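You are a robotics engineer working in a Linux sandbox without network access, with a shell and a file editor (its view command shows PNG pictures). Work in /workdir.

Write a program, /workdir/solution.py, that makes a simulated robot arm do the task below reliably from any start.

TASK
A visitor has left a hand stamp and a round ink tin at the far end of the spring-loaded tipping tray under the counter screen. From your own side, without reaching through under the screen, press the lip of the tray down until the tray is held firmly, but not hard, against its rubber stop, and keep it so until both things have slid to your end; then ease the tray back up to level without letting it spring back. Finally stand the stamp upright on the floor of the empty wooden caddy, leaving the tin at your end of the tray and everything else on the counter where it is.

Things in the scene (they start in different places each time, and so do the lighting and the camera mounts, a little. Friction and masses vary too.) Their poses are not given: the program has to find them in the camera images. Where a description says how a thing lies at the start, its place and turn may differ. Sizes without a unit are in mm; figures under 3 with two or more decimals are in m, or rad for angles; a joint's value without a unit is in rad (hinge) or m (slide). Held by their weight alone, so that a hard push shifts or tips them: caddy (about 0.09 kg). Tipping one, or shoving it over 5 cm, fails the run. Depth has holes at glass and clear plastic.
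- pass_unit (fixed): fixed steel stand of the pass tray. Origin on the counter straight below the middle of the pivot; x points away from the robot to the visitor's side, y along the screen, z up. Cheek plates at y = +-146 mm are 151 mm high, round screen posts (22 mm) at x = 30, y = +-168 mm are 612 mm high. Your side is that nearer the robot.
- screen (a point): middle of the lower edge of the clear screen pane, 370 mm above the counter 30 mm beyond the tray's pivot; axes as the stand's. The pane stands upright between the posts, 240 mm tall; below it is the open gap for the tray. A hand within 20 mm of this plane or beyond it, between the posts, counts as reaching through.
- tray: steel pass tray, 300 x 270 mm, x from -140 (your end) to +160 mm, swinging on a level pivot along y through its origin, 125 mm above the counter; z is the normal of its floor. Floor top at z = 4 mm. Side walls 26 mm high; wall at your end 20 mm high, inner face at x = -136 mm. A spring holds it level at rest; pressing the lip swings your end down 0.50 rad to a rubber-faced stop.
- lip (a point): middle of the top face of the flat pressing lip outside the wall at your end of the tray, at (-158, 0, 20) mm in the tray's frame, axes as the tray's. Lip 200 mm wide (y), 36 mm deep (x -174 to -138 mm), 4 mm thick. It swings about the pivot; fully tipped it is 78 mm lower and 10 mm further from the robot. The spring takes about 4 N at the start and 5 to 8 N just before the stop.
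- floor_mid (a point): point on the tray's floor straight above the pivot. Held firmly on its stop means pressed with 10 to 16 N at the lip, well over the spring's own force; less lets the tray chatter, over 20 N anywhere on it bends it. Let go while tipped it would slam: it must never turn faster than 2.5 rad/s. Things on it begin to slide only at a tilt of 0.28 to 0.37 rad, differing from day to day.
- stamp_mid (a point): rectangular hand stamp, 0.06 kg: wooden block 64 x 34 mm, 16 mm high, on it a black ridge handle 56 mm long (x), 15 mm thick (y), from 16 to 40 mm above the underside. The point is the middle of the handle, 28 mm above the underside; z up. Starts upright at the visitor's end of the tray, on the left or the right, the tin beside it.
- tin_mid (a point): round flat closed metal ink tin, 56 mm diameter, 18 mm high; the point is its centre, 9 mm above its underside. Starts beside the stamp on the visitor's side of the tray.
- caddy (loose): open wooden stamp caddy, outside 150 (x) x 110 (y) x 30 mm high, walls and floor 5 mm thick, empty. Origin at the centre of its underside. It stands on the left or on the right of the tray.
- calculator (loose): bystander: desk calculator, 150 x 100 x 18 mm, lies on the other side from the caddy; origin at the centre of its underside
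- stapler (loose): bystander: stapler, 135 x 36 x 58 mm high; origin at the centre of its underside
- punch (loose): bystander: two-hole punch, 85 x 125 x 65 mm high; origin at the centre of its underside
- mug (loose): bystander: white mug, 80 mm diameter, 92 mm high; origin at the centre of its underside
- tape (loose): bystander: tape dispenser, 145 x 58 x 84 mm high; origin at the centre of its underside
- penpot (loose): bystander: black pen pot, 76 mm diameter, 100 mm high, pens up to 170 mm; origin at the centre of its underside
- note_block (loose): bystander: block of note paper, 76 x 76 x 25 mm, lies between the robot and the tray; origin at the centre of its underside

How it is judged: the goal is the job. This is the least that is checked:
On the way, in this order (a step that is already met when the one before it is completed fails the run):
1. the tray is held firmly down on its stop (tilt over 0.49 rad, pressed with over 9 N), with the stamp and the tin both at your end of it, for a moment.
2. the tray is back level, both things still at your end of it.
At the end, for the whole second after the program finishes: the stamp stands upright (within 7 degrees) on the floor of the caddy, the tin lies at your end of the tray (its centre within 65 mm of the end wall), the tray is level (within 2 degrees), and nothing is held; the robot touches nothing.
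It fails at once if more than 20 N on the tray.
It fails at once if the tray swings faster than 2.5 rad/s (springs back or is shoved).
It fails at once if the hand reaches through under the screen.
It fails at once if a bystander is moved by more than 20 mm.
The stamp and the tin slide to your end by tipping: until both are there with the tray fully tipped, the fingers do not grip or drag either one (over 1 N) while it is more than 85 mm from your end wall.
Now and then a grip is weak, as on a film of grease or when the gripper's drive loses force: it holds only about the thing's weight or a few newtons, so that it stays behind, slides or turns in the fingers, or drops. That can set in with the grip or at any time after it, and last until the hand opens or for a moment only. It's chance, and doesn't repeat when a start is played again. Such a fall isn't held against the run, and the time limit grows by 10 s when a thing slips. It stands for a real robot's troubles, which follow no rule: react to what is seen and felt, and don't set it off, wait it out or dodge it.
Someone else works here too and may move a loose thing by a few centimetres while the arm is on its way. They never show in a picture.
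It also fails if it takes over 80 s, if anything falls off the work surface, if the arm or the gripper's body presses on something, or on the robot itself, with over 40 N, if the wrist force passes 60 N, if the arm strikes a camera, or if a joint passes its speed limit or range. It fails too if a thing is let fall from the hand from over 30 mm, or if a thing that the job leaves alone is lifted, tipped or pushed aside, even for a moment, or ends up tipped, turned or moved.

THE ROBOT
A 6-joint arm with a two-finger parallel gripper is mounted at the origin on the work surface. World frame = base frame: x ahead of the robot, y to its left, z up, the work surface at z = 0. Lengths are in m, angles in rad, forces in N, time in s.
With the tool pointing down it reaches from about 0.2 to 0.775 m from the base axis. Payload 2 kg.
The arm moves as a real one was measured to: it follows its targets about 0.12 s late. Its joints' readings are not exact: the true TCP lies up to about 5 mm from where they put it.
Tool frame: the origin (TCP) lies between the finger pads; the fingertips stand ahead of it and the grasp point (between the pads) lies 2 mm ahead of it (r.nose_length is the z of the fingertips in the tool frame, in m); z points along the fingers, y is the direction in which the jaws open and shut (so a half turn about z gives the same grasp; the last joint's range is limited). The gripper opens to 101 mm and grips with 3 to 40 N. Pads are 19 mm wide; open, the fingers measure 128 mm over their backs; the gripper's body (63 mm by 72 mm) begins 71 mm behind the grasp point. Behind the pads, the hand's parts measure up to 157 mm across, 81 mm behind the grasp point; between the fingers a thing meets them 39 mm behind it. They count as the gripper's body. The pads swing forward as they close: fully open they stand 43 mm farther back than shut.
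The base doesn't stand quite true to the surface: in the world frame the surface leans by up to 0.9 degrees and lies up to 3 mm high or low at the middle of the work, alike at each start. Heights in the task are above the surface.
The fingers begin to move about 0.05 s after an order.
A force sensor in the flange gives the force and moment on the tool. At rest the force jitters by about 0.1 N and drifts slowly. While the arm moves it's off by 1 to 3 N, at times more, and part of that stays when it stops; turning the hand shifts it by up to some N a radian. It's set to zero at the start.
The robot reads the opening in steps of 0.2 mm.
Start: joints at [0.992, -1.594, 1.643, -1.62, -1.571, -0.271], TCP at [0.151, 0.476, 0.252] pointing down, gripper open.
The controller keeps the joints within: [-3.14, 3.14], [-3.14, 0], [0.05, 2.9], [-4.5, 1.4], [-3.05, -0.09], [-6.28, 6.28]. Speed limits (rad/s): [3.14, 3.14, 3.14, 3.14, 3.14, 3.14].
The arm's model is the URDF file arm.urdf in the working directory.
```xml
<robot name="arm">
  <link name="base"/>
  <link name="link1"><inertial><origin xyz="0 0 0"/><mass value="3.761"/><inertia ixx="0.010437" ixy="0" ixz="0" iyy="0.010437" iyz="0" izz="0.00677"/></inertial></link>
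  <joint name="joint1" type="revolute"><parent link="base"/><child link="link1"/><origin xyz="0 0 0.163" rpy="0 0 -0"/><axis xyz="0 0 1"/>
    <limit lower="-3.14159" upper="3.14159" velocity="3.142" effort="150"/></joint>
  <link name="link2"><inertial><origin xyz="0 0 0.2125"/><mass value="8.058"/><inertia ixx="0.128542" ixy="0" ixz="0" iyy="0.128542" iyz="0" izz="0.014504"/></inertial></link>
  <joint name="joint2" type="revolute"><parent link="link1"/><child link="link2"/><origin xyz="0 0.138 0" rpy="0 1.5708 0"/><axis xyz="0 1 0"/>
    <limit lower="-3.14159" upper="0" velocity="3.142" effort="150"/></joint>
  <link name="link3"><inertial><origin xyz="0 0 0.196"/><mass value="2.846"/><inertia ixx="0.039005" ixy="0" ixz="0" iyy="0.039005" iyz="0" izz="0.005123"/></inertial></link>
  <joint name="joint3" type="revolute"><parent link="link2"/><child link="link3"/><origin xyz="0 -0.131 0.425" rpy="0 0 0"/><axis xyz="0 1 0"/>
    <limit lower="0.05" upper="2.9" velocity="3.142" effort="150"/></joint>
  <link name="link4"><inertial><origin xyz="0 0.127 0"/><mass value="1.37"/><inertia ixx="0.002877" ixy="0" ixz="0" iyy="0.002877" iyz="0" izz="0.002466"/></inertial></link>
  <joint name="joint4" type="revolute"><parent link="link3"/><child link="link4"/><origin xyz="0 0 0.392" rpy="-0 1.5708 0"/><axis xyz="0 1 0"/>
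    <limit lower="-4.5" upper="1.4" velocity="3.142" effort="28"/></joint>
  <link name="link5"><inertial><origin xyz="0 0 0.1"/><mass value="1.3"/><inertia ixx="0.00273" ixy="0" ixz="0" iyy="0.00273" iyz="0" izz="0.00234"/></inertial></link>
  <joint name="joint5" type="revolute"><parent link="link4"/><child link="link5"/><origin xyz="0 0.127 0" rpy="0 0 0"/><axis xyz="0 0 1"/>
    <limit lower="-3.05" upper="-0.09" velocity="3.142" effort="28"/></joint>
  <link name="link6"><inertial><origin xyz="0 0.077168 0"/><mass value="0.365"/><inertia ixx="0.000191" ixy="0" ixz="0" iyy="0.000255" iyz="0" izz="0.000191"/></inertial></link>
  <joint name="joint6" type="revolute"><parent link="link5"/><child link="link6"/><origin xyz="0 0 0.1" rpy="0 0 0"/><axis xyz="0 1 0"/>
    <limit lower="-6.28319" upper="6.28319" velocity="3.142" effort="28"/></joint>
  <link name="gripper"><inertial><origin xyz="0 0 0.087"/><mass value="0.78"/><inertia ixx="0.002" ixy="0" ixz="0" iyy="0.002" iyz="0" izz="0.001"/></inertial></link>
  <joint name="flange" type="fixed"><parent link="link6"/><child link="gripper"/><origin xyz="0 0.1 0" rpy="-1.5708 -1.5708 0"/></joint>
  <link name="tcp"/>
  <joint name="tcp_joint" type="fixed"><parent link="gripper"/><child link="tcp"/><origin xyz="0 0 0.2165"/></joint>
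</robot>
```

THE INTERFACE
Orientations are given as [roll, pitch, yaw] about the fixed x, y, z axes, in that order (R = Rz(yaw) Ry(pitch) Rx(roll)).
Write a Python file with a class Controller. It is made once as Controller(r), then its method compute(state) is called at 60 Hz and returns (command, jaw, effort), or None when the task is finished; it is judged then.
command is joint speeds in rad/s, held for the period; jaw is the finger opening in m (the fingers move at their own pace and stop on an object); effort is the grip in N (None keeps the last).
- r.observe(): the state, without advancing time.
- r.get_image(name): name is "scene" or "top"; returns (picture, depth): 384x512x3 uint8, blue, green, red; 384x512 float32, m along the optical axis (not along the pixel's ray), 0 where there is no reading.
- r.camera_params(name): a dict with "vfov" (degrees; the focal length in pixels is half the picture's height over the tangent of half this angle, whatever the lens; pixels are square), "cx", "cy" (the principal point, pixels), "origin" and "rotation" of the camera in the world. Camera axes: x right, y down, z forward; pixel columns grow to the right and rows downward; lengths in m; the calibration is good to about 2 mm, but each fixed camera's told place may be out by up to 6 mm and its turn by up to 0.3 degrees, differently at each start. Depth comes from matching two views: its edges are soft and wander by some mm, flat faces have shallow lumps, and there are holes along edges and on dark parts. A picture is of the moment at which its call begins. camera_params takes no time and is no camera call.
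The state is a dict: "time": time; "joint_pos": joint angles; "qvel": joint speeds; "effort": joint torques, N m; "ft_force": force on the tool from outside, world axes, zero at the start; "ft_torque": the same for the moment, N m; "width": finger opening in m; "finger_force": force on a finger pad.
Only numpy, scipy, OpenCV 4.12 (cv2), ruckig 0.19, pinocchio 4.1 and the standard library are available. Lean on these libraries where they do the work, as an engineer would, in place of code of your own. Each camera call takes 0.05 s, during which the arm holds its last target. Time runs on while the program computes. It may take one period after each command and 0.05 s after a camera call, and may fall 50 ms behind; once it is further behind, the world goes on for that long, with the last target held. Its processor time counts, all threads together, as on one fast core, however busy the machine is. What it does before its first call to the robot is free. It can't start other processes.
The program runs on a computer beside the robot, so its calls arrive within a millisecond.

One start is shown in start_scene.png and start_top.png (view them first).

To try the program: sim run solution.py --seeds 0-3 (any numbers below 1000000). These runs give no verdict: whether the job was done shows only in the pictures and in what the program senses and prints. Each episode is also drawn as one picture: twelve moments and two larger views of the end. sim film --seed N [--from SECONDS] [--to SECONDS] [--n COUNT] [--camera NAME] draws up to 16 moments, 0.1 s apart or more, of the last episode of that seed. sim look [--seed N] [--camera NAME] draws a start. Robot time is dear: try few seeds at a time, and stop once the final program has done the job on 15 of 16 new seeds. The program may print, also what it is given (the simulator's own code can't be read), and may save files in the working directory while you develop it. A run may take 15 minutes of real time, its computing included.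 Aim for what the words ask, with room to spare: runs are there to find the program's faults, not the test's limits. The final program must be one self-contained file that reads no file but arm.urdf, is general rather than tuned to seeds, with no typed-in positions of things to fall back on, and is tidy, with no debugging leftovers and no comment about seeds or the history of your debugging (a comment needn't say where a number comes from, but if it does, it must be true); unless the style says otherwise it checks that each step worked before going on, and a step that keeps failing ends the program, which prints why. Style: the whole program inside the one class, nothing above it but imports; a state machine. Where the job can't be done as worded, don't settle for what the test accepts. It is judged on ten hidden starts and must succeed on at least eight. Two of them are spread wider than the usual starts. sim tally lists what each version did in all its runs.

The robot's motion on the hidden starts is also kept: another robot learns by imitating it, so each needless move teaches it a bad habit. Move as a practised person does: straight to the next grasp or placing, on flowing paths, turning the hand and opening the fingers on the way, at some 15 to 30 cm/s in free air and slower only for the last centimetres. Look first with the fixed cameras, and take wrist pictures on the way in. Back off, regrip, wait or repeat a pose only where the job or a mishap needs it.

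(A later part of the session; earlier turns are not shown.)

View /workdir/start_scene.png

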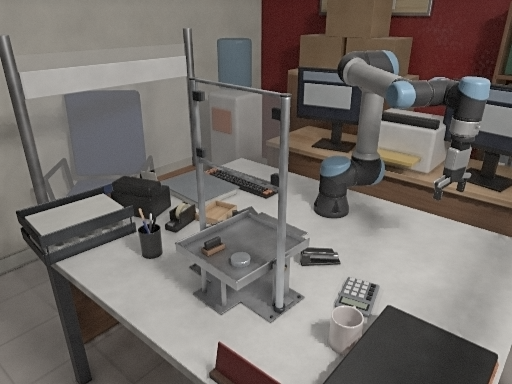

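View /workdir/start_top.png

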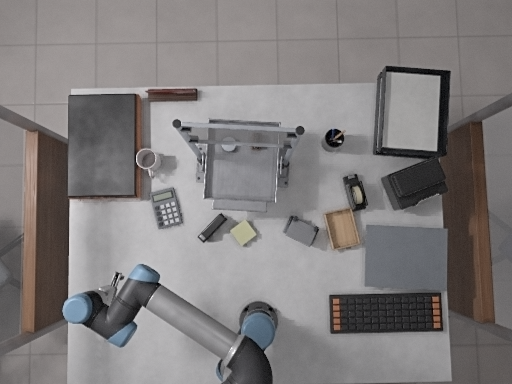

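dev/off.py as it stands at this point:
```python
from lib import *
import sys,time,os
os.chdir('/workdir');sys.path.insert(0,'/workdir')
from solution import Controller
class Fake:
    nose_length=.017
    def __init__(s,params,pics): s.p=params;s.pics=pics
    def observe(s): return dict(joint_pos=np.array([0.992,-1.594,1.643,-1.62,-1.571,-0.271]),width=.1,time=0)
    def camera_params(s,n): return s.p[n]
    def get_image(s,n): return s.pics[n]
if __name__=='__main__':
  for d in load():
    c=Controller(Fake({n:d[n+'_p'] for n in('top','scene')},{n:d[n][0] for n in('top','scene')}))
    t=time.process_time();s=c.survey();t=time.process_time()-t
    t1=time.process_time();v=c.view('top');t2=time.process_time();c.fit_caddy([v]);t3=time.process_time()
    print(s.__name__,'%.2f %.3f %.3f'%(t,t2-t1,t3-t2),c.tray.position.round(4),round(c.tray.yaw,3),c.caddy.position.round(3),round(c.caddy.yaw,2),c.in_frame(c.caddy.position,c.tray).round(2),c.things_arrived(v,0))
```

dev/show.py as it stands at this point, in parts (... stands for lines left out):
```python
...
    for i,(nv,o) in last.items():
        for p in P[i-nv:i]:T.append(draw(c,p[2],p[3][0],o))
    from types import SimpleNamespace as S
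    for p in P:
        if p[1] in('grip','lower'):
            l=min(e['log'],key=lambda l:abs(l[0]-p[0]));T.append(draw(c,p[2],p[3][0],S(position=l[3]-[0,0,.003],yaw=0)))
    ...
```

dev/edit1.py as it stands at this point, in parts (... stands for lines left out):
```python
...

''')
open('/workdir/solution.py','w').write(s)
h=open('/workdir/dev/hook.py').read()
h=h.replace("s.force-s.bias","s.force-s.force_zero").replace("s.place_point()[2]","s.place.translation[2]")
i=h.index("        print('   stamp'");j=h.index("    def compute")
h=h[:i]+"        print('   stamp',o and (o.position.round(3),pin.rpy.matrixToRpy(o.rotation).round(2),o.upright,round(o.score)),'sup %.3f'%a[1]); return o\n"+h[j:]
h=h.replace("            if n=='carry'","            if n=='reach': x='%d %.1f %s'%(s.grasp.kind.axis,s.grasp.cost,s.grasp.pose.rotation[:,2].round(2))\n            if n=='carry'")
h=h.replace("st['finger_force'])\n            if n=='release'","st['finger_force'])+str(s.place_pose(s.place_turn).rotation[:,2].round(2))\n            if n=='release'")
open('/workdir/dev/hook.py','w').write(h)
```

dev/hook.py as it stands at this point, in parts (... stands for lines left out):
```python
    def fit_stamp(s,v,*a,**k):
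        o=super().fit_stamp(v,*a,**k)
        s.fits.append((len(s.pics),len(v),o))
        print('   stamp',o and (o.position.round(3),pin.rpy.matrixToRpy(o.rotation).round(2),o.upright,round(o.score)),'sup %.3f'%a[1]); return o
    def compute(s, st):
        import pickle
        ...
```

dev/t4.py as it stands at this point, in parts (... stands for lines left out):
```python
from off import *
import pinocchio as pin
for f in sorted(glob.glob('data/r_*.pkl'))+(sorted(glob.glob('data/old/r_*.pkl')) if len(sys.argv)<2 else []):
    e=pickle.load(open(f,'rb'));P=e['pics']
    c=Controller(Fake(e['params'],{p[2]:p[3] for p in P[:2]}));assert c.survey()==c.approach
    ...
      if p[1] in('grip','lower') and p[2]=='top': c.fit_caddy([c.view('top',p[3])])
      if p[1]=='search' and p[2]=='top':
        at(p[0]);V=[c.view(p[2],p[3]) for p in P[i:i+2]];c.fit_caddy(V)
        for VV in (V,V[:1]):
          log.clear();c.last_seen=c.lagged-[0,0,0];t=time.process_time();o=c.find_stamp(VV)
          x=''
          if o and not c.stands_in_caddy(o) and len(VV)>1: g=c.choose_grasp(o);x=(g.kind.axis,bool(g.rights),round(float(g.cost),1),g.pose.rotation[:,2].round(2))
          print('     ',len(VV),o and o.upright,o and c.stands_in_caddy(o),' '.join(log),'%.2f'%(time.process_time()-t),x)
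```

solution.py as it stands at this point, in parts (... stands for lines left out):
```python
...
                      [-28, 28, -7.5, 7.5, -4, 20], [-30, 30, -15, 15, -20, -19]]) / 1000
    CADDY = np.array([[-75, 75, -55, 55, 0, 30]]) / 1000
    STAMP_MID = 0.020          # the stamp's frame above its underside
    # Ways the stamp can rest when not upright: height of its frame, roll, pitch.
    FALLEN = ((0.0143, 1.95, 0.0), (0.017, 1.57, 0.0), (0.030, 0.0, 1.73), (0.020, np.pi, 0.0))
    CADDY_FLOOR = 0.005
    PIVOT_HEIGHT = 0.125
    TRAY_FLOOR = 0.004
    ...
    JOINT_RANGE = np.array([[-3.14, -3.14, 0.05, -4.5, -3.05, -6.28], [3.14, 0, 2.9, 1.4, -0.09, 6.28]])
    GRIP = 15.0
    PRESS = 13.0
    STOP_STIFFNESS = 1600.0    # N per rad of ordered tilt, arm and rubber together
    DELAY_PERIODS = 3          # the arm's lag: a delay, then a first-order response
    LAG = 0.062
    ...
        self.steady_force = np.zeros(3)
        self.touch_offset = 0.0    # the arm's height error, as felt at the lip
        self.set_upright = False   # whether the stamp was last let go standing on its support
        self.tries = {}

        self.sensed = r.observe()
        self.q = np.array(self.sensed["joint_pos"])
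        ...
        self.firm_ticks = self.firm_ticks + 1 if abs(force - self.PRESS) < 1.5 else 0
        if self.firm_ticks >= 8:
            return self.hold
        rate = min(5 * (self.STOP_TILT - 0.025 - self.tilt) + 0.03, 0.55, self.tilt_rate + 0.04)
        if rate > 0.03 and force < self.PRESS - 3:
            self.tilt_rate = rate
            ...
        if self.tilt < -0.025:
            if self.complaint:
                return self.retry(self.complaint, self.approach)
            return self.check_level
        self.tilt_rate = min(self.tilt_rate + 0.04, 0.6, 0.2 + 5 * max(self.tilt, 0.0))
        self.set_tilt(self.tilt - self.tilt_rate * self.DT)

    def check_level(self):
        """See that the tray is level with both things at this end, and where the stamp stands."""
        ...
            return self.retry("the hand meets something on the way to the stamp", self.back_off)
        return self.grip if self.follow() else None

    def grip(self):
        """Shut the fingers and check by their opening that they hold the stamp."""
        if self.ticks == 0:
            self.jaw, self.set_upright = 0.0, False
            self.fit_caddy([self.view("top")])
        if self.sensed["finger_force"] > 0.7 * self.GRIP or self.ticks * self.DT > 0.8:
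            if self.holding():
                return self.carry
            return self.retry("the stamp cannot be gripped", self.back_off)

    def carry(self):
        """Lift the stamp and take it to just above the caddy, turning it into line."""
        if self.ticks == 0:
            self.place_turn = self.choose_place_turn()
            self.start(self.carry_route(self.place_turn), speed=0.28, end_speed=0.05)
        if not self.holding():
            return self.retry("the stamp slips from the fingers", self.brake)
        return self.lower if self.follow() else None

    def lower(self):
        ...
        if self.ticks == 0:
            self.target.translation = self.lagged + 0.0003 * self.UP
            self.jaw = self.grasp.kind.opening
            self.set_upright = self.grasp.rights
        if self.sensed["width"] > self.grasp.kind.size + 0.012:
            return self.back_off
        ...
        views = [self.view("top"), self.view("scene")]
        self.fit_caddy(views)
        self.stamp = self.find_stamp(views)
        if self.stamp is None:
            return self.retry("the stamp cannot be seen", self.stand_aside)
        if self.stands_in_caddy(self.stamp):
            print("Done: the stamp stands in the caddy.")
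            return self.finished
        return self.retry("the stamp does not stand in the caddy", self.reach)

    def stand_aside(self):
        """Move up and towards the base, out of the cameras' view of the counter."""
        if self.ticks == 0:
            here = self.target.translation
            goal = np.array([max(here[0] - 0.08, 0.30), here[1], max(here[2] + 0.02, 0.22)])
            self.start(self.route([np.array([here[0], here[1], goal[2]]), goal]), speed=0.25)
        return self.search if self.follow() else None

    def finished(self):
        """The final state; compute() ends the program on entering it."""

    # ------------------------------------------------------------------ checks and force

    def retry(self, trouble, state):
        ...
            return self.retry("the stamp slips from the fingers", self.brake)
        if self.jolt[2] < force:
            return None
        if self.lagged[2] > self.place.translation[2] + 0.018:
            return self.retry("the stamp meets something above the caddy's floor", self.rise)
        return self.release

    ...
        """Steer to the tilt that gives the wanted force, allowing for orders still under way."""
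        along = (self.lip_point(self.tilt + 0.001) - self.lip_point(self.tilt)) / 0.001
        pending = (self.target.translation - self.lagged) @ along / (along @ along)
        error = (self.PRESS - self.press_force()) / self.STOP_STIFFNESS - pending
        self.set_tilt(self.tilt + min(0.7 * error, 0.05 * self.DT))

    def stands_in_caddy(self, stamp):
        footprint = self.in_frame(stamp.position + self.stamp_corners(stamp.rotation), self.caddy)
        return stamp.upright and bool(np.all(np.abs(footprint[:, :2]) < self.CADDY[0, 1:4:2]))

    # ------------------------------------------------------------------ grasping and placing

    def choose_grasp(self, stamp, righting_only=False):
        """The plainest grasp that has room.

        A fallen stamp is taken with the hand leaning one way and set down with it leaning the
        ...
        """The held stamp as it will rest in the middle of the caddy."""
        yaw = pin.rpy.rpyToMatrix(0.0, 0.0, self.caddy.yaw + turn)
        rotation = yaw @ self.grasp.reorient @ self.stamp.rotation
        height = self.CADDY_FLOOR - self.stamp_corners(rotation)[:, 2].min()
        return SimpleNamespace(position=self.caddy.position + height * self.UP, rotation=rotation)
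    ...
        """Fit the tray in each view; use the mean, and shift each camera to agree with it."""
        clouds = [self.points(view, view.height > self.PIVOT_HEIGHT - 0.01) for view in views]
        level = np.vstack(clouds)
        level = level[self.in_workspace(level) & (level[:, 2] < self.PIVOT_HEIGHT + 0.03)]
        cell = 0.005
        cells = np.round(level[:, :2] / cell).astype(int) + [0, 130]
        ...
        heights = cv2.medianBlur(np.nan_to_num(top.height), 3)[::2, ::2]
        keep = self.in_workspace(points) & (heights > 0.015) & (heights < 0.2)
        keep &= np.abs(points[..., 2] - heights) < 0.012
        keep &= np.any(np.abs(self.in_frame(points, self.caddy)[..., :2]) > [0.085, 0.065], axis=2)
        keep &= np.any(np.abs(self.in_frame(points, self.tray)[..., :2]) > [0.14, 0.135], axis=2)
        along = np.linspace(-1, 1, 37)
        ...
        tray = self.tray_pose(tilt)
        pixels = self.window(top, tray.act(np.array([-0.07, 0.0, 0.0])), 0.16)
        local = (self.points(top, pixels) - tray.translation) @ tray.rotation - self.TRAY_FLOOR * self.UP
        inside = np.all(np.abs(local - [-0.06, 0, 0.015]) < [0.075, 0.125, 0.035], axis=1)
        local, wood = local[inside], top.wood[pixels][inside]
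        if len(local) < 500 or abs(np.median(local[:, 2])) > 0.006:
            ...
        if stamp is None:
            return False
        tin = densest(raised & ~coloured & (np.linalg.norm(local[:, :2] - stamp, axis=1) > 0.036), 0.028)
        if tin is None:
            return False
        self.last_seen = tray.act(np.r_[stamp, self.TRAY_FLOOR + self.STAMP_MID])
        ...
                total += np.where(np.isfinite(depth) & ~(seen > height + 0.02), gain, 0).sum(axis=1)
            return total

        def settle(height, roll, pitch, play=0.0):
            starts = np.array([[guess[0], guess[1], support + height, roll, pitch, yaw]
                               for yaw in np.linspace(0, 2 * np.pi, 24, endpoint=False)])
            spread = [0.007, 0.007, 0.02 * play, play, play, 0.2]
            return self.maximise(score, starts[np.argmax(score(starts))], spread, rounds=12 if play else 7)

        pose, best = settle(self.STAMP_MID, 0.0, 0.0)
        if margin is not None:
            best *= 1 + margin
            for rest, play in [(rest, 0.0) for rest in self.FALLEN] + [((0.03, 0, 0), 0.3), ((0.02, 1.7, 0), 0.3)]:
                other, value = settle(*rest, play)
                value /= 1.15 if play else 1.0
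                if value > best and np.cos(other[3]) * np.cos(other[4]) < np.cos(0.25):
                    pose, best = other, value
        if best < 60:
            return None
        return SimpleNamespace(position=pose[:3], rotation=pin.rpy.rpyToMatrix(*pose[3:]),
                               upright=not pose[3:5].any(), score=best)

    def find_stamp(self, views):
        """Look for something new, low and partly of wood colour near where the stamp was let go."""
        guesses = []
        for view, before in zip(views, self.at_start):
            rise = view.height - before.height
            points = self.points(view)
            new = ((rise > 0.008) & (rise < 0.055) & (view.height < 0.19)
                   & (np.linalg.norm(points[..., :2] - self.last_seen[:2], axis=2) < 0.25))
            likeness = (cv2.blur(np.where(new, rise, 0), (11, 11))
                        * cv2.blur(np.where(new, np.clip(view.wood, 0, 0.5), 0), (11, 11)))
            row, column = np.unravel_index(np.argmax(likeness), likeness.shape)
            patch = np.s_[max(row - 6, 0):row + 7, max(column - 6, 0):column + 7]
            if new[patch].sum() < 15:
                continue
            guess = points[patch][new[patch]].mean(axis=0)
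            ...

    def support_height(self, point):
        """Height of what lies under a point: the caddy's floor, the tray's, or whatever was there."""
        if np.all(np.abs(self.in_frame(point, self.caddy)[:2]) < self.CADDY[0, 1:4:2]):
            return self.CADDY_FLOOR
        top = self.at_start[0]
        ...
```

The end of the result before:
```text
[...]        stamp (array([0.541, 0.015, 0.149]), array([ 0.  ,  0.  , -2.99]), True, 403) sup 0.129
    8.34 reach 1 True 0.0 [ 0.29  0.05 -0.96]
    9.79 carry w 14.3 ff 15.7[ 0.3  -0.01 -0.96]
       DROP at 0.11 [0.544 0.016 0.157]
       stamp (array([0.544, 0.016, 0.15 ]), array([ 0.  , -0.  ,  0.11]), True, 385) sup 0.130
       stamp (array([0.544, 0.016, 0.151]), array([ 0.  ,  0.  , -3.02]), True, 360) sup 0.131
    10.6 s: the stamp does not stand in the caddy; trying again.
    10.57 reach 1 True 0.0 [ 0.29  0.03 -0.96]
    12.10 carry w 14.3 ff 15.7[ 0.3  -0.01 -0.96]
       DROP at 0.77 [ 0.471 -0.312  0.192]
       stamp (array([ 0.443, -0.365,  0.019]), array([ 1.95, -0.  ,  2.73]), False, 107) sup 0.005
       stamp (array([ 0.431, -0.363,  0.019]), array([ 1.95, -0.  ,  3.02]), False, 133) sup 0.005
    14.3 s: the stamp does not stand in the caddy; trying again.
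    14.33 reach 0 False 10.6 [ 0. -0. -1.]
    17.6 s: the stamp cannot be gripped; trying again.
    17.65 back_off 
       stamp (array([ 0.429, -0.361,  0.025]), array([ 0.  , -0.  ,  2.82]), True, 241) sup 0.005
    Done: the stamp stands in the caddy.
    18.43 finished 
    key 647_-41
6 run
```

```bash
cd /workdir/dev; sed -i 's/for p in P:$/for p in []:/' show.py; python show.py 625_-3 647_-41 594_-2 575_-92
```

View /workdir/pics/a.png

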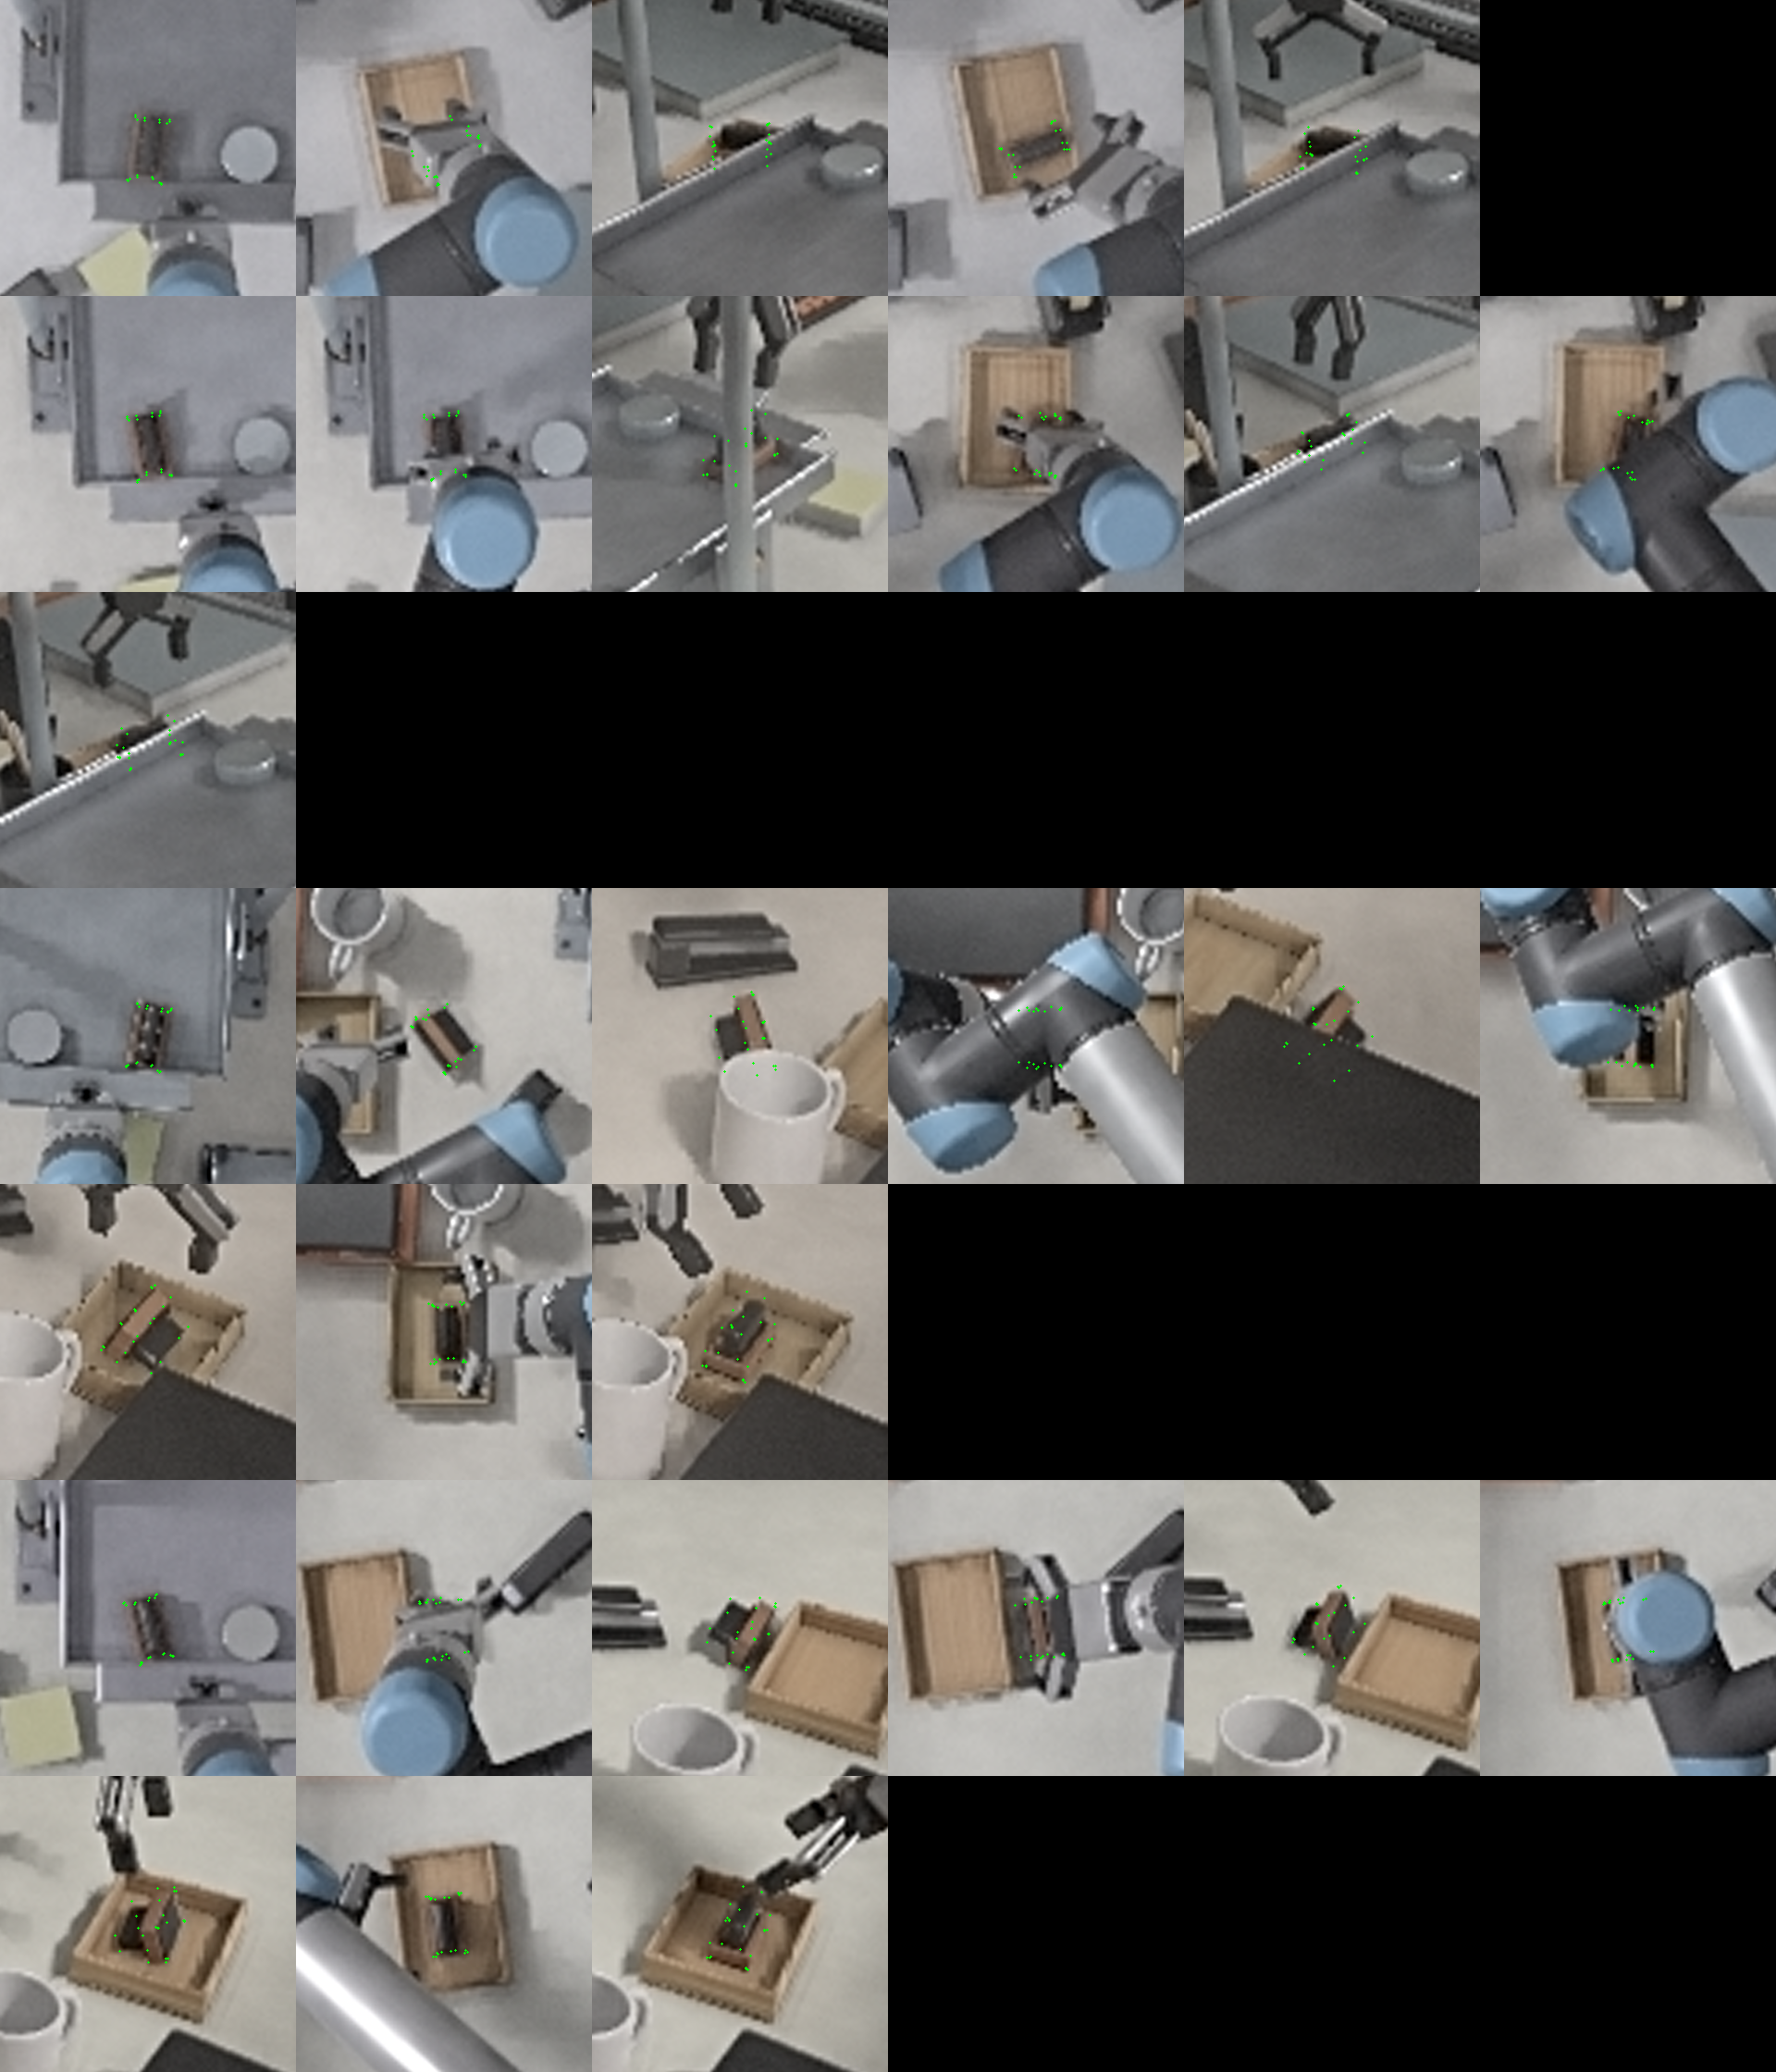

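```bash
cd /workdir; ls -t pics | head -7; python - <<'E'
import cv2,glob,os,numpy as np
T=[]
for s in (17,22):
    f=max(glob.glob('pics/film_*_%d.png'%s),key=os.path.getmtime);im=cv2.imread(f)[675:]
    T.append(np.hstack([cv2.resize(im[150:290,320:480],None,fx=5,fy=5,interpolation=cv2.INTER_CUBIC),cv2.resize(im[180:320,760:920],None,fx=5,fy=5,interpolation=cv2.INTER_CUBIC)]))
cv2.imwrite('pics/a.png',np.vstack(T))
E
```

View /workdir/pics/a.png

```text
a.png
film_44_22.png
film_44_21.png
film_44_20.png
film_44_19.png
film_44_18.png
film_44_17.png
```

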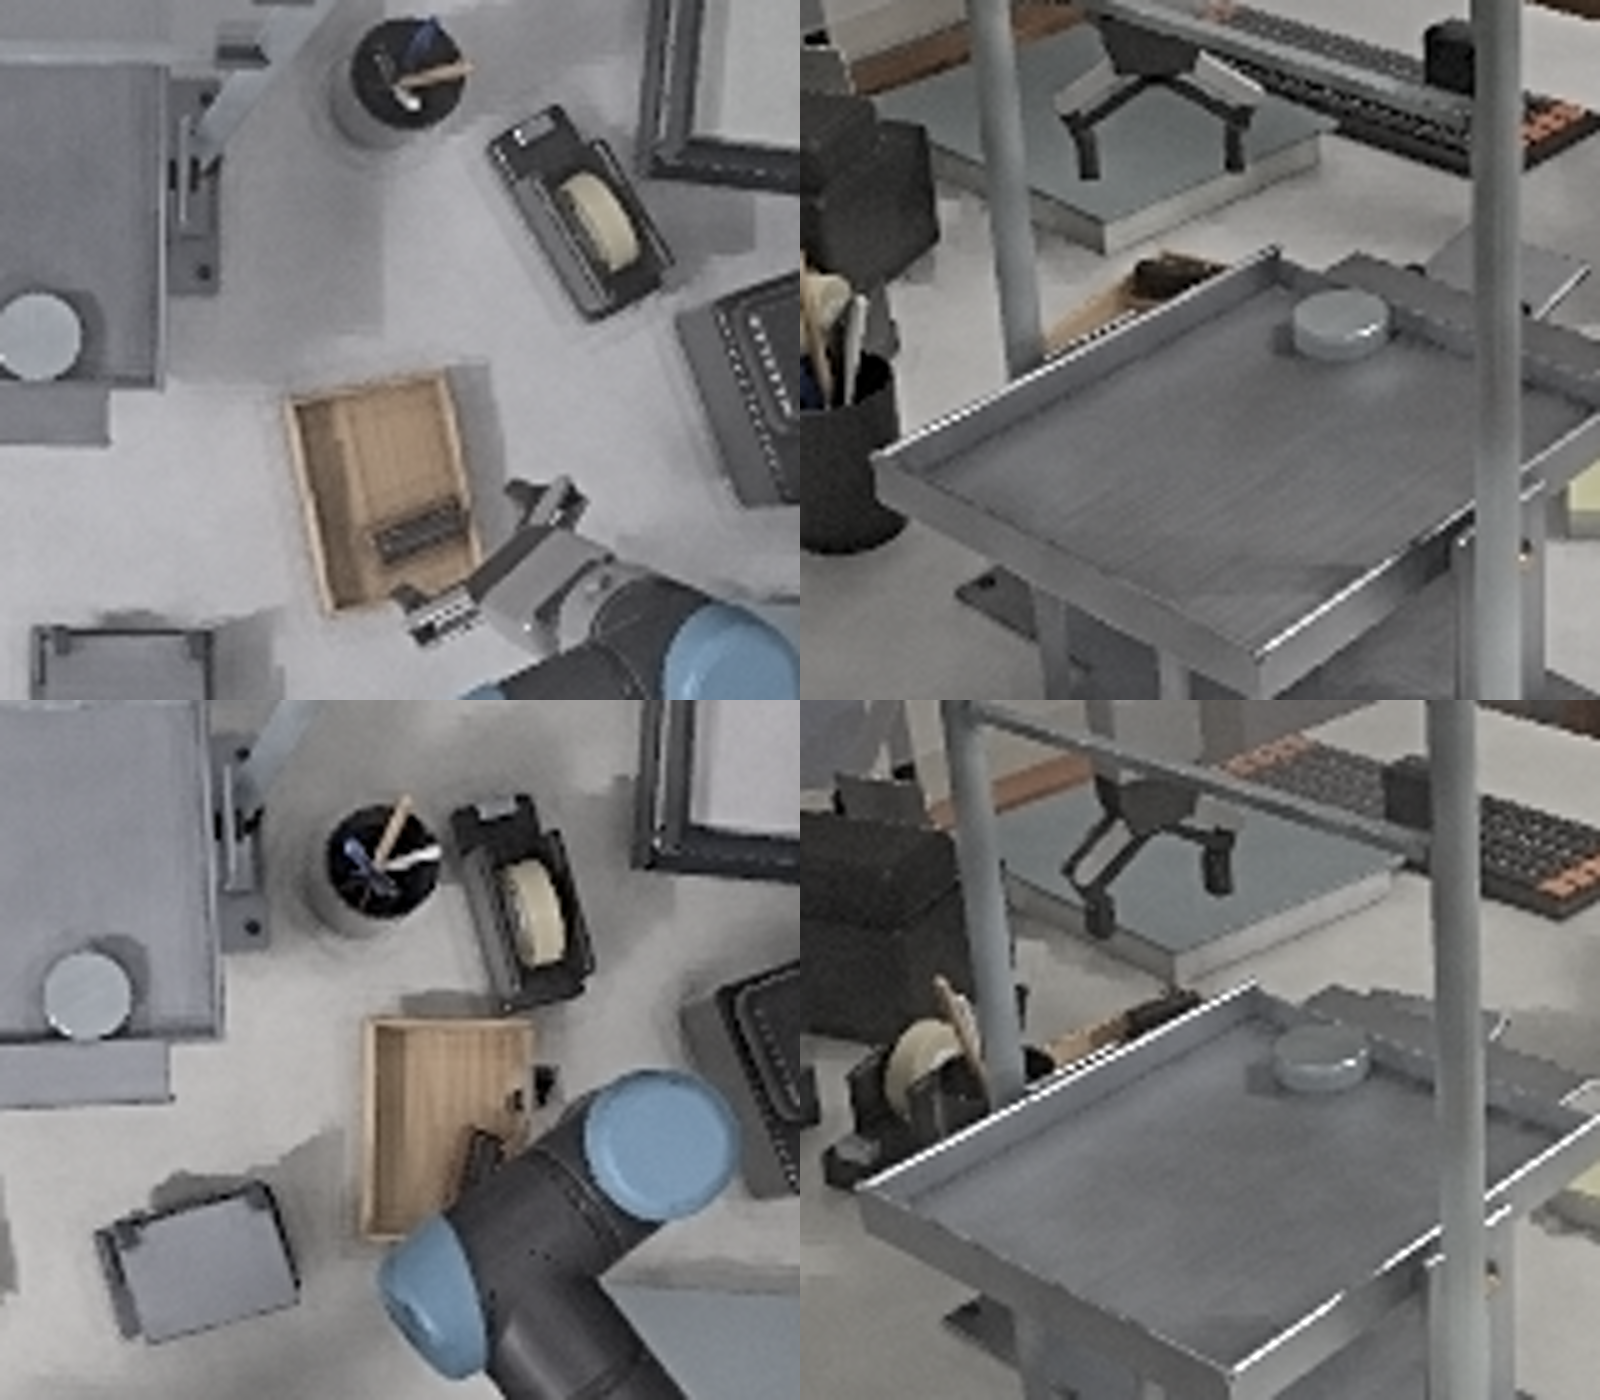

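```bash
cd /workdir; cat > dev/edit3.py <<'E'
s=open('/workdir/solution.py').read()
def rep(a,b):
    global s
    assert s.count(a)==1,(s.count(a),a); s=s.replace(a,b)
def between(a,b,new):
    global s
    i=s.index(a); j=s.index(b,i) if b else len(s); s=s[:i]+new+s[j:]
rep("STOP_STIFFNESS = 1600.0    # N per rad of ordered tilt, arm and rubber together","PRESS_GAIN = 1 / 1400      # rad of ordered tilt per N of force error")
rep("/ self.STOP_STIFFNESS - pending","* self.PRESS_GAIN - pending")
rep("self.STOP_TILT - 0.025 - self.tilt","self.STOP_TILT - 0.02 - self.tilt")
rep('''        self.tries = {}
''','''        self.complaint = None      # what went wrong while the tray was tipped
        self.tries = {}
''')
between("    def grip(self)","    def carry(self)",'''    def grip(self):
        """Shut the fingers and check by their opening and force that they hold the stamp."""
        if self.ticks == 0:
            self.jaw, self.set_upright, self.met_rim = 0.0, False, False
            self.fit_caddy([self.view("top")])
        firm = self.sensed["finger_force"] > 0.6 * self.GRIP
        if firm or self.ticks * self.DT > 0.7:
            if not self.holding():
                return self.retry("the stamp cannot be gripped", self.back_off)
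            return self.carry if firm else self.retry("the grip is weak", self.loosen)

    def loosen(self):
        """Open the fingers a little, to grip afresh."""
        self.jaw = self.grasp.kind.size + 0.012
        if self.sensed["width"] > self.jaw - 0.002 or self.ticks * self.DT > 1.0:
            return self.grip

''')
rep('''        if self.lagged[2] > self.place.translation[2] + 0.018:
            return''','''        if self.lagged[2] > self.place.translation[2] + 0.018 and not self.met_rim:
            self.met_rim = True    # if it happens again, the stamp hangs low in the fingers
            return''')
rep("self.set_upright = self.grasp.rights","self.set_upright = self.grasp.rights and abs(self.lagged[2] - self.place.translation[2]) < 0.008")
rep('''        if self.stamp is None:
            return self.retry("the stamp cannot be seen", self.stand_aside)''','''        if self.stamp is None or self.stamp.in_view < (0.4 if self.set_upright else 0.75):
            return self.retry("the stamp cannot be seen clearly", self.stand_aside)''')
between("    def stand_aside","    def finished",'''    def stand_aside(self):
        """Draw the hand back from the counter's middle, out of the cameras' view of the stamp."""
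        if self.ticks == 0:
            here = self.target.translation
            goal = np.array([here[0] - 0.08, here[1], max(here[2], 0.21)])
            goal[:2] *= max(1.0, 0.36 / np.linalg.norm(goal[:2]))
            path = [np.array([here[0], here[1], goal[2]]), goal] if goal[2] > here[2] + 0.01 else [goal]
            rotation = self.nearer_turn(self.hand(self.tray.yaw, self.LEAN))
            self.start(self.route(path, rotation), speed=0.25)
        return self.search if self.follow() else None

''')
between("    def stands_in_caddy","    # ------------------------------------------------------------------ grasping",'''    def stands_in_caddy(self, stamp):
        return stamp.upright and self.beyond_walls(stamp.position + self.stamp_corners(stamp.rotation)).max() < -0.005

    def beyond_walls(self, points):
        """How far points lie outside the middle of the caddy's walls, seen from above."""
        return (np.abs(self.in_frame(points, self.caddy)[..., :2]) - self.CADDY[0, 1:4:2] + 0.0025).max(axis=-1)

''')
rep("np.any(np.abs(self.in_frame(points, self.caddy)[..., :2]) > [0.085, 0.065], axis=2)","self.beyond_walls(points) > 0.012")
rep("np.all(np.abs(self.in_frame(point, self.caddy)[:2]) < self.CADDY[0, 1:4:2])","self.beyond_walls(point) < 0")
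rep("level = level[self.in_workspace(level) & (level[:, 2] < self.PIVOT_HEIGHT + 0.03)]","level = level[self.in_workspace(level) & (np.abs(level[:, 1]) < 0.45)\n                      & (level[:, 2] < self.PIVOT_HEIGHT + 0.03)]")
between("        inside = np.all(np.abs(local - [-0.06","        if tin is None:",'''        inside = np.all(np.abs(local - [-0.055, 0, 0.015]) < [0.075, 0.125, 0.035], axis=1)
        local, wood = local[inside], top.wood[pixels][inside]
        raised = local[:, 2] > 0.010
        floor = local[~raised & (local[:, 0] > -0.12)]
        if len(floor) < 500 or abs(np.polyfit(floor[:, 0], floor[:, 2], 1)[0]) > 0.06:
            return False

        def densest(mask, weights, radius):
            if mask.sum() < 60:
                return None
            near = cdist(local[mask, :2], local[mask, :2]) < radius
            patch = near[np.argmax(near @ weights[mask])]
            return local[mask, :2][patch].mean(axis=0) if patch.sum() >= 60 else None

        stamp = densest(raised, wood - wood.min(where=raised, initial=0.0) / 2, 0.036)
        if stamp is None:
            return False
        tin = densest(raised & (np.linalg.norm(local[:, :2] - stamp, axis=1) > 0.036), np.ones(len(local)), 0.028)
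''')
rep("wood - wood.min(where=raised, initial=0.0) / 2","np.maximum(wood - np.median(wood), 0) ** 2")
between("        def settle(height","    def find_stamp",'''        def settle(height, roll, pitch, play=0.0):
            starts = np.array([[guess[0], guess[1], support + height, roll, pitch, yaw]
                               for yaw in np.linspace(0, 2 * np.pi, 24, endpoint=False)])
            spread = [0.007, 0.007, 0.02 * play, play, play, 0.2]
            pose, value = self.maximise(score, starts[np.argmax(score(starts))], spread, 12 if play else 7)
            corners = pose[:3] + self.stamp_corners(pin.rpy.rpyToMatrix(*pose[3:]))
            if play:
                return pose, value * (0.87 if corners[:, 2].min() > support - 0.008 else 0.5)
            beyond = self.beyond_walls(corners)
            through_wall = support < 0.02 and beyond.min() < -0.004 and beyond.max() > 0.004
            return pose, value * (0.75 if through_wall else 1.0)

        def share_in_view(pose, view, pixels, seen):
            depth = np.min(self.cast(view, pixels, pose[None], self.STAMP), axis=0)[0]
            hit = np.isfinite(depth)
            height = view.camera.origin[2] + depth[hit] * view.camera.rays[pixels][hit, 2]
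            return np.sum(seen[hit] < height + 0.02) / max(hit.sum(), 1)

        pose, best = settle(self.STAMP_MID, 0.0, 0.0)
        if margin is not None:
            best *= 1 + margin
            for rest in self.FALLEN:
                other, value = settle(*rest)
                if value > best and np.cos(other[3]) * np.cos(other[4]) < np.cos(0.25):
                    pose, best = other, value
        if best < 60:
            return None
        return SimpleNamespace(position=pose[:3], rotation=pin.rpy.rpyToMatrix(*pose[3:]),
                               upright=not pose[3:5].any(), score=best,
                               in_view=max(share_in_view(pose, *seen[:3]) for seen in evidence))

''')
between("    # Ways the stamp can rest","    CADDY_FLOOR",'''    # Other ways the stamp can rest: height of its frame, roll, pitch, and the play in these
    # angles when it leans on something.
    FALLEN = ((0.0143, 1.95, 0.0), (0.017, 1.57, 0.0), (0.030, 0.0, 1.73), (0.020, np.pi, 0.0),
              (0.030, 0.0, 0.0, 0.3), (0.020, 1.7, 0.0, 0.3))
''')
rep('''< 0.25))
            likeness''','''< 0.25)
                   & ((np.abs(self.beyond_walls(points)) > 0.012) | (view.height > 0.036)))
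            likeness''')
open('/workdir/solution.py','w').write(s)
h=open('/workdir/dev/hook.py').read()
h=h.replace("round(o.score))","round(o.score),round(float(o.in_view),2))")
open('/workdir/dev/hook.py','w').write(h)
E
python dev/edit3.py; cd dev; sed -i "s/for VV in (V,V\[:1\])/for VV in (V,)/; s/print('     ',len(VV),/print('     ',o and round(float(o.in_view),2),/" t4.py
OMP_NUM_THREADS=1 OPENBLAS_NUM_THREADS=1 python t4.py | cut -c1-190
cat > t7.py <<'E'
from off import *
import solution
for f in sorted(glob.glob('data/r_*.pkl'))+sorted(glob.glob('data/old/r_*.pkl')):
    e=pickle.load(open(f,'rb'));P=e['pics']
    c=Controller(Fake(e['params'],{p[2]:p[3] for p in P[:2]}));c.survey()
    out=[]
    def tr(fr,ev,arg):
        if fr.f_code.co_name=='densest':
            def r(fr,ev,arg):
                if ev=='return':out.append('%s'%(None if 'patch' not in fr.f_locals else fr.f_locals['patch'].sum())+('' if arg is None else '@%d,%d'%tuple(arg*1e3)))
                return r
            return r
    pf=np.polyfit
    def poly(*a):o=pf(*a);out.append('sl%.3f'%o[0]);return o
    np.polyfit=poly;sys.settrace(tr)
    for p in P:
        if p[1] in('hold','check_level'):out.append(str(c.things_arrived(c.view('top',p[3]),.5*(p[1]=='hold')))+' |')
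    sys.settrace(None);np.polyfit=pf;print(f[-12:-4],*out)
E
python t7.py
```

```text
r_575_-92 True ['364'] t 0.003 0.011 0.003 0.003 1 0.08 [ 0.28  0.09 -0.96] [ 0.29  0.05 -0.96] 0.0 [0.362 0.346]
      0.97 False False -316 -160 -331 -215 -173 -13(0.36) 2(1.75) 224 268 339 -112 58 319(0.49) 400(1.48) 0.42 (0, True, 2.0, array([-0.1 ,  0.71, -0.7 ]))
      0.99 False False 203 272 119 -296 -93 328(0.14) 447(2.19) 0.22 (0, True, 3.3, array([ 0.03, -0.72, -0.7 ]))
      0.93 False False 343 115 121 1109 524 1728(0.60) 2059(2.51) 381 432 335 49 179 384(0.07) 445(2.03) 0.47 (0, False, 15.8, array([-0.29,  0.02, -0.96]))
      1.0 True True 586 432 284 36 202 608(0.02) 524(2.23) 0.22 
r_594_-2 True ['342'] t 0.002 0.011 0.003 0.003 1 0.05 [ 0.29 -0.05 -0.96] [ 0.3   0.02 -0.96] 0.0 [0.431 0.392]
      1.0 False False 509 740 639 -23 233 534(0.16) 745(2.00) 0.25 (0, False, 7.3, array([ 0.18, -0.24, -0.96]))
      0.46 False False 61 105 95 -43 -359 279(0.77) 363(2.69) 293 371 325 39 204 267(0.17) 427(2.13) 0.54 (2, False, 12.5, array([-0.3 ,  0.02, -0.96]))
      0.98 False False 441 435 313 38 191 457(0.10) 518(2.24) 459 590 459 35 180 457(0.03) 495(2.18) 0.40 (0, True, 3.3, array([-0.  , -0.72, -0.7 ]))
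      0.99 True True 606 477 372 -103 94 670(0.04) 575(2.14) 0.23 
r_616_56 True ['316'] t 0.002 0.009 0.003 0.003 1 0.07 [ 0.28 -0.1  -0.96] [ 0.3   0.01 -0.96] 0.0 [ 0.488 -0.258]
      0.72 True False 547 315 371 89 241 569(0.13) 445(0.93) 0.23 (1, True, 0.0, array([ 0.29, -0.07, -0.96]))
      1.0 False False 591 901 771 144 464 613(0.19) 770(1.81) 0.22 (0, True, 5.1, array([-0.16, -0.7 , -0.7 ]))
      1.0 True True 255 238 195 26 91 263(0.20) 261(2.10) 237 182 161 0 88 222(0.70) 242(2.06) 0.31 
r_625_-3 True ['286'] t 0.002 0.010 0.003 0.003 1 0.03 [ 0.29 -0.03 -0.96] [ 0.29  0.06 -0.96] 0.0 [ 0.429 -0.308]
      0.49 False False 35 68 157 -14 58 109(0.93) 197(1.83) 166 205 203 -20 171 224(0.87) 210(1.52) 0.30 (0, False, 7.1, array([ 0.25,  0.16, -0.96]))
      1.0 True False 355 334 285 -124 157 377(0.08) 365(2.24) 361 344 294 -129 171 386(0.08) 380(2.13) 0.30 (1, True, 0.4, array([-0.14,  0.26, -0.96]))
r_641_69 True ['328'] t 0.002 0.011 0.003 0.003 1 0.01 [ 0.3   0.   -0.96] [ 0.29 -0.04 -0.96] 0.0 [0.453 0.361]
      0.92 True True 531 430 315 53 214 558(0.02) 482(2.23) 0.26 
r_647_-41 True ['403'] t 0.002 0.012 0.003 0.003 1 0.03 [ 0.29  0.04 -0.96] [ 0.3  -0.01 -0.96] 0.0 [ 0.46  -0.345]
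      0.55 True False 373 231 175 93 151 377(0.07) 271(2.23) 349 221 168 50 83 349(0.05) 237(2.16) 0.46 (1, True, 0.0, array([ 0.29,  0.03, -0.96]))
      0.33 False False 15 107 74 26 50 101(1.22) 105(1.32) 98 43 81 -12 103 133(0.51) 108(1.34) 0.36 (0, True, 3.3, array([-0.29, -0.66, -0.7 ]))
      0.49 True True 234 205 194 -56 121 239(0.05) 216(2.29) 0.20 
old/r_574_158 True ['299'] t 0.003 0.013 0.003 0.004 1 0.02 [ 0.29  0.04 -0.96] [ 0.29  0.05 -0.96] 0.0 [ 0.564 -0.313]
      0.96 True True 493 408 326 80 275 506(0.06) 439(2.11) 0.22 
old/r_580_58 True ['346'] t 0.002 0.012 0.003 0.003 1 0.08 [ 0.29  0.06 -0.96] [ 0.28 -0.09 -0.96] 0.0 [0.365 0.312]
      0.99 True True 644 525 392 -39 148 691(0.02) 579(2.22) 0.24 
old/r_591_-45 True ['377'] t 0.002 0.011 0.003 0.003 1 0.01 [ 0.29 -0.05 -0.96] [ 0.3   0.01 -0.96] 0.0 [0.523 0.27 ]
old/r_594_-2 True ['325'] t 0.002 0.011 0.003 0.003 1 0.04 [ 0.29 -0.05 -0.96] [ 0.3   0.02 -0.96] 0.0 [0.431 0.392]
      0.99 False False 637 875 747 35 325 677(0.23) 881(1.99) 0.26 (0, False, 7.4, array([ 0.03, -0.29, -0.96]))
      0.99 False False 618 872 729 -13 305 650(0.35) 879(1.96) 0.24 (0, False, 7.1, array([-0.03,  0.29, -0.96]))
      0.95 False False 588 845 707 8 280 612(0.24) 852(1.97) 0.24 (0, False, 7.1, array([-0.02,  0.29, -0.96]))
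      0.99 False False 578 834 677 16 267 627(0.24) 842(1.92) 0.26 (0, False, 7.1, array([-0.02,  0.29, -0.96]))
      0.94 False False 557 807 662 -8 243 598(0.22) 820(1.94) 0.27 (0, False, 7.2, array([-0.02,  0.29, -0.96]))
old/r_597_-102 True ['267'] t 0.004 0.012 0.003 0.003 1 0.02 [ 0.3  -0.01 -0.96] [ 0.29  0.03 -0.96] 0.0 [0.378 0.411]
      1.0 True True 635 513 334 -56 174 655(0.02) 571(2.15) 0.25 
old/r_599_29 True ['328'] t 0.002 0.010 0.003 0.003 1 0.03 [ 0.29  0.02 -0.96] [ 0.29  0.03 -0.96] 0.0 [0.474 0.398]
      0.97 True False 602 490 391 -16 143 641(0.04) 549(2.13) 597 473 369 -33 145 623(0.03) 530(2.13) 0.49 (1, True, 0.1, array([ 0.24,  0.18, -0.96]))
old/r_606_25 True ['352'] t 0.002 0.013 0.003 0.003 1 0.03 [ 0.3   0.   -0.96] [ 0.29 -0.03 -0.96] 0.0 [ 0.448 -0.293]
old/r_609_-93 True ['318'] t 0.002 0.012 0.004 0.003 1 0.02 [ 0.29 -0.06 -0.96] [ 0.29  0.03 -0.96] 0.0 [0.371 0.245]
      0.95 True True 626 496 372 67 273 639(0.01) 549(2.18) 0.24 
old/r_609_28 True ['325'] t 0.002 0.012 0.003 0.003 1 0.02 [ 0.3  -0.01 -0.96] [ 0.3   0.   -0.96] 0.0 [ 0.392 -0.301]
      0.95 True True 382 390 320 41 243 393(0.09) 418(2.15) 0.23 
old/r_609_83 True ['241'] t 0.002 0.012 0.004 0.003 1 0.02 [ 0.29 -0.04 -0.96] [ 0.29  0.04 -0.96] 0.0 [ 0.409 -0.319]
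      0.98 True True 248 178 117 9 62 262(0.06) 224(2.14) 0 0 0 0 0 0(0.20) 0(1.65) 0.32 
old/r_613_121 True ['355'] t 0.002 0.012 0.003 0.003 1 0.03 [ 0.29 -0.02 -0.96] [ 0.3  -0.01 -0.96] 0.0 [ 0.48  -0.316]
      0.97 True True 446 392 324 -38 189 504(0.10) 426(2.04) 0.20 
old/r_616_-10 True ['366'] t 0.003 0.011 0.003 0.003 1 0.07 [ 0.28 -0.08 -0.96] [ 0.3   0.   -0.96] 0.0 [0.501 0.31 ]
      0.99 True True 641 531 385 2 237 669(0.02) 588(2.25) 0.26 
old/r_616_56 True ['325'] t 0.002 0.012 0.003 0.003 1 0.07 [ 0.28 -0.09 -0.96] [ 0.3   0.01 -0.96] 0.0 [ 0.488 -0.258]
      0.73 True False 573 309 384 95 257 589(0.13) 474(0.86) 0.27 (1, True, 0.0, array([ 0.29, -0.07, -0.96]))
      1.0 False False 526 841 690 82 356 654(1.42) 725(1.76) 0.27 (0, True, 5.2, array([-0.15, -0.7 , -0.7 ]))
      0.99 False False 546 809 717 268 396 562(0.30) 676(1.76) 0.25 (0, True, 5.5, array([-0.12, -0.71, -0.7 ]))
      0.98 False False 545 835 736 310 427 592(0.46) 846(1.98) 0.25 (0, True, 5.1, array([-0.16, -0.7 , -0.7 ]))
      0.97 True True 266 241 199 68 130 278(0.12) 266(2.20) 264 239 194 7 124 275(0.11) 258(2.19) 0.38 
old/r_617_81 True ['366'] t 0.002 0.011 0.003 0.003 1 0.02 [ 0.29  0.05 -0.96] [ 0.29 -0.06 -0.96] 0.0 [ 0.498 -0.287]
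old/r_621_34 True ['356'] t 0.002 0.010 0.003 0.003 1 0.01 [ 0.3  -0.01 -0.96] [ 0.28 -0.09 -0.96] 0.0 [0.384 0.302]
      0.99 True True 533 480 356 -26 113 621(0.07) 560(2.27) 0.22 
old/r_622_-33 True ['321'] t 0.002 0.011 0.003 0.003 1 0.03 [ 0.29  0.05 -0.96] [ 0.29 -0.04 -0.96] 0.0 [0.348 0.356]
      0.99 True True 639 525 374 32 249 675(0.07) 596(2.20) 0.22 
old/r_623_84 True ['335'] t 0.002 0.010 0.003 0.003 1 0.02 [ 0.3   0.   -0.96] [ 0.3   0.   -0.96] 0.0 [0.404 0.274]
      0.97 True True 720 576 425 64 289 728(0.03) 640(2.27) 0.22 
old/r_627_-34 True ['334'] t 0.002 0.010 0.003 0.003 1 0.01 [ 0.29  0.03 -0.96] [ 0.29  0.07 -0.96] 0.0 [ 0.505 -0.344]
      0.81 True True 216 180 137 -56 136 221(0.14) 215(2.24) 0 0 0 0 0 0(0.20) 0(1.65) 0.26 
old/r_634_63 True ['307'] t 0.002 0.010 0.002 0.003 1 0.06 [ 0.29  0.07 -0.96] [ 0.29 -0.06 -0.96] 0.0 [0.339 0.424]
_575_-92 sl-0.013 144@-97,49 154@-104,-50 True | sl-0.012 144@-102,49 151@-106,-51 True |
r_594_-2 sl-0.003 110@-96,-55 149@-101,57 True | sl-0.006 133@-100,-55 156@-102,57 True |
r_616_56 sl-0.005 134@-96,45 140@-104,-51 True | sl-0.004 140@-98,45 155@-107,-50 True |
r_625_-3 sl0.007 123@-97,45 106@-106,-57 True | sl-0.000 132@-100,43 154@-106,-55 True |
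r_641_69 sl-0.016 134@-97,-59 130@-106,55 True | sl-0.027 131@-101,-60 130@-108,57 True |
_647_-41 sl-0.003 155@-97,59 129@-108,-50 True | sl-0.004 150@-100,60 141@-109,-52 True |
_574_158 sl0.004 119@-94,-57 128@-106,51 True | sl-0.004 132@-99,-58 150@-107,50 True |
r_580_58 sl-0.005 135@-97,-39 142@-105,50 True | sl-0.002 130@-102,-38 154@-106,49 True |
_591_-45 sl0.011 162@-9,-44 159@-6,51 False | sl0.003 145@-81,-46 148@-82,54 True | sl0.000 136@-101,-47 165@-106,52 True |
r_594_-2 sl-0.006 116@-98,-55 146@-99,57 True | sl-0.004 132@-99,-56 163@-102,59 True |
597_-102 sl0.007 136@-99,63 143@-104,-57 True | sl-0.014 125@-104,64 162@-106,-55 True |
r_599_29 sl-0.008 125@-96,-46 143@-104,48 True | sl-0.009 133@-101,-46 163@-105,45 True |
r_606_25 sl0.002 139@-96,-47 135@-105,47 True | sl-0.010 148@-101,-46 143@-107,48 True |
_609_-93 sl-0.003 123@-100,59 145@-102,-44 True | sl-0.002 132@-102,59 166@-104,-49 True |
r_609_28 sl-0.001 115@-100,-55 122@-108,52 True | sl-0.015 123@-102,-53 135@-109,50 True |
r_609_83 sl-0.004 135@-98,-50 153@-105,55 True | sl0.007 108@-104,-51 147@-107,54 True |
_613_121 sl-0.009 132@-96,-56 136@-73,49 False | sl0.001 135@-99,-54 124@-109,48 True | sl-0.005 129@-103,-54 132@-110,50 True |
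_616_-10 sl-0.005 136@-95,-50 121@-52,58 False | sl-0.029 139@-96,-50 111@-106,62 True | sl-0.029 157@-100,-50 147@-107,57 True |
r_616_56 sl-0.005 134@-96,45 140@-104,-51 True | sl-0.004 139@-98,45 155@-107,-50 True |
r_617_81 sl-0.023 134@-99,-54 145@-49,53 False | sl-0.008 137@-100,-57 135@-104,48 True | sl-0.017 134@-102,-55 140@-108,51 True |
r_621_34 sl0.009 123@-98,42 103@-107,-52 True | sl-0.008 137@-102,43 121@-107,-50 True |
_622_-33 sl-0.023 123@-95,62 138@-105,-50 True | sl-0.025 131@-101,64 149@-106,-50 True |
r_623_84 sl-0.018 132@-99,-39 136@-104,46 True | sl-0.020 139@-99,-38 135@-107,47 True |
_627_-34 sl0.007 121@-97,-49 124@-103,58 True | sl-0.004 138@-100,-49 137@-106,58 True |
r_634_63 sl0.011 134@-97,64 103@-108,-49 True | sl0.007 119@-102,65 113@-108,-52 True |
```

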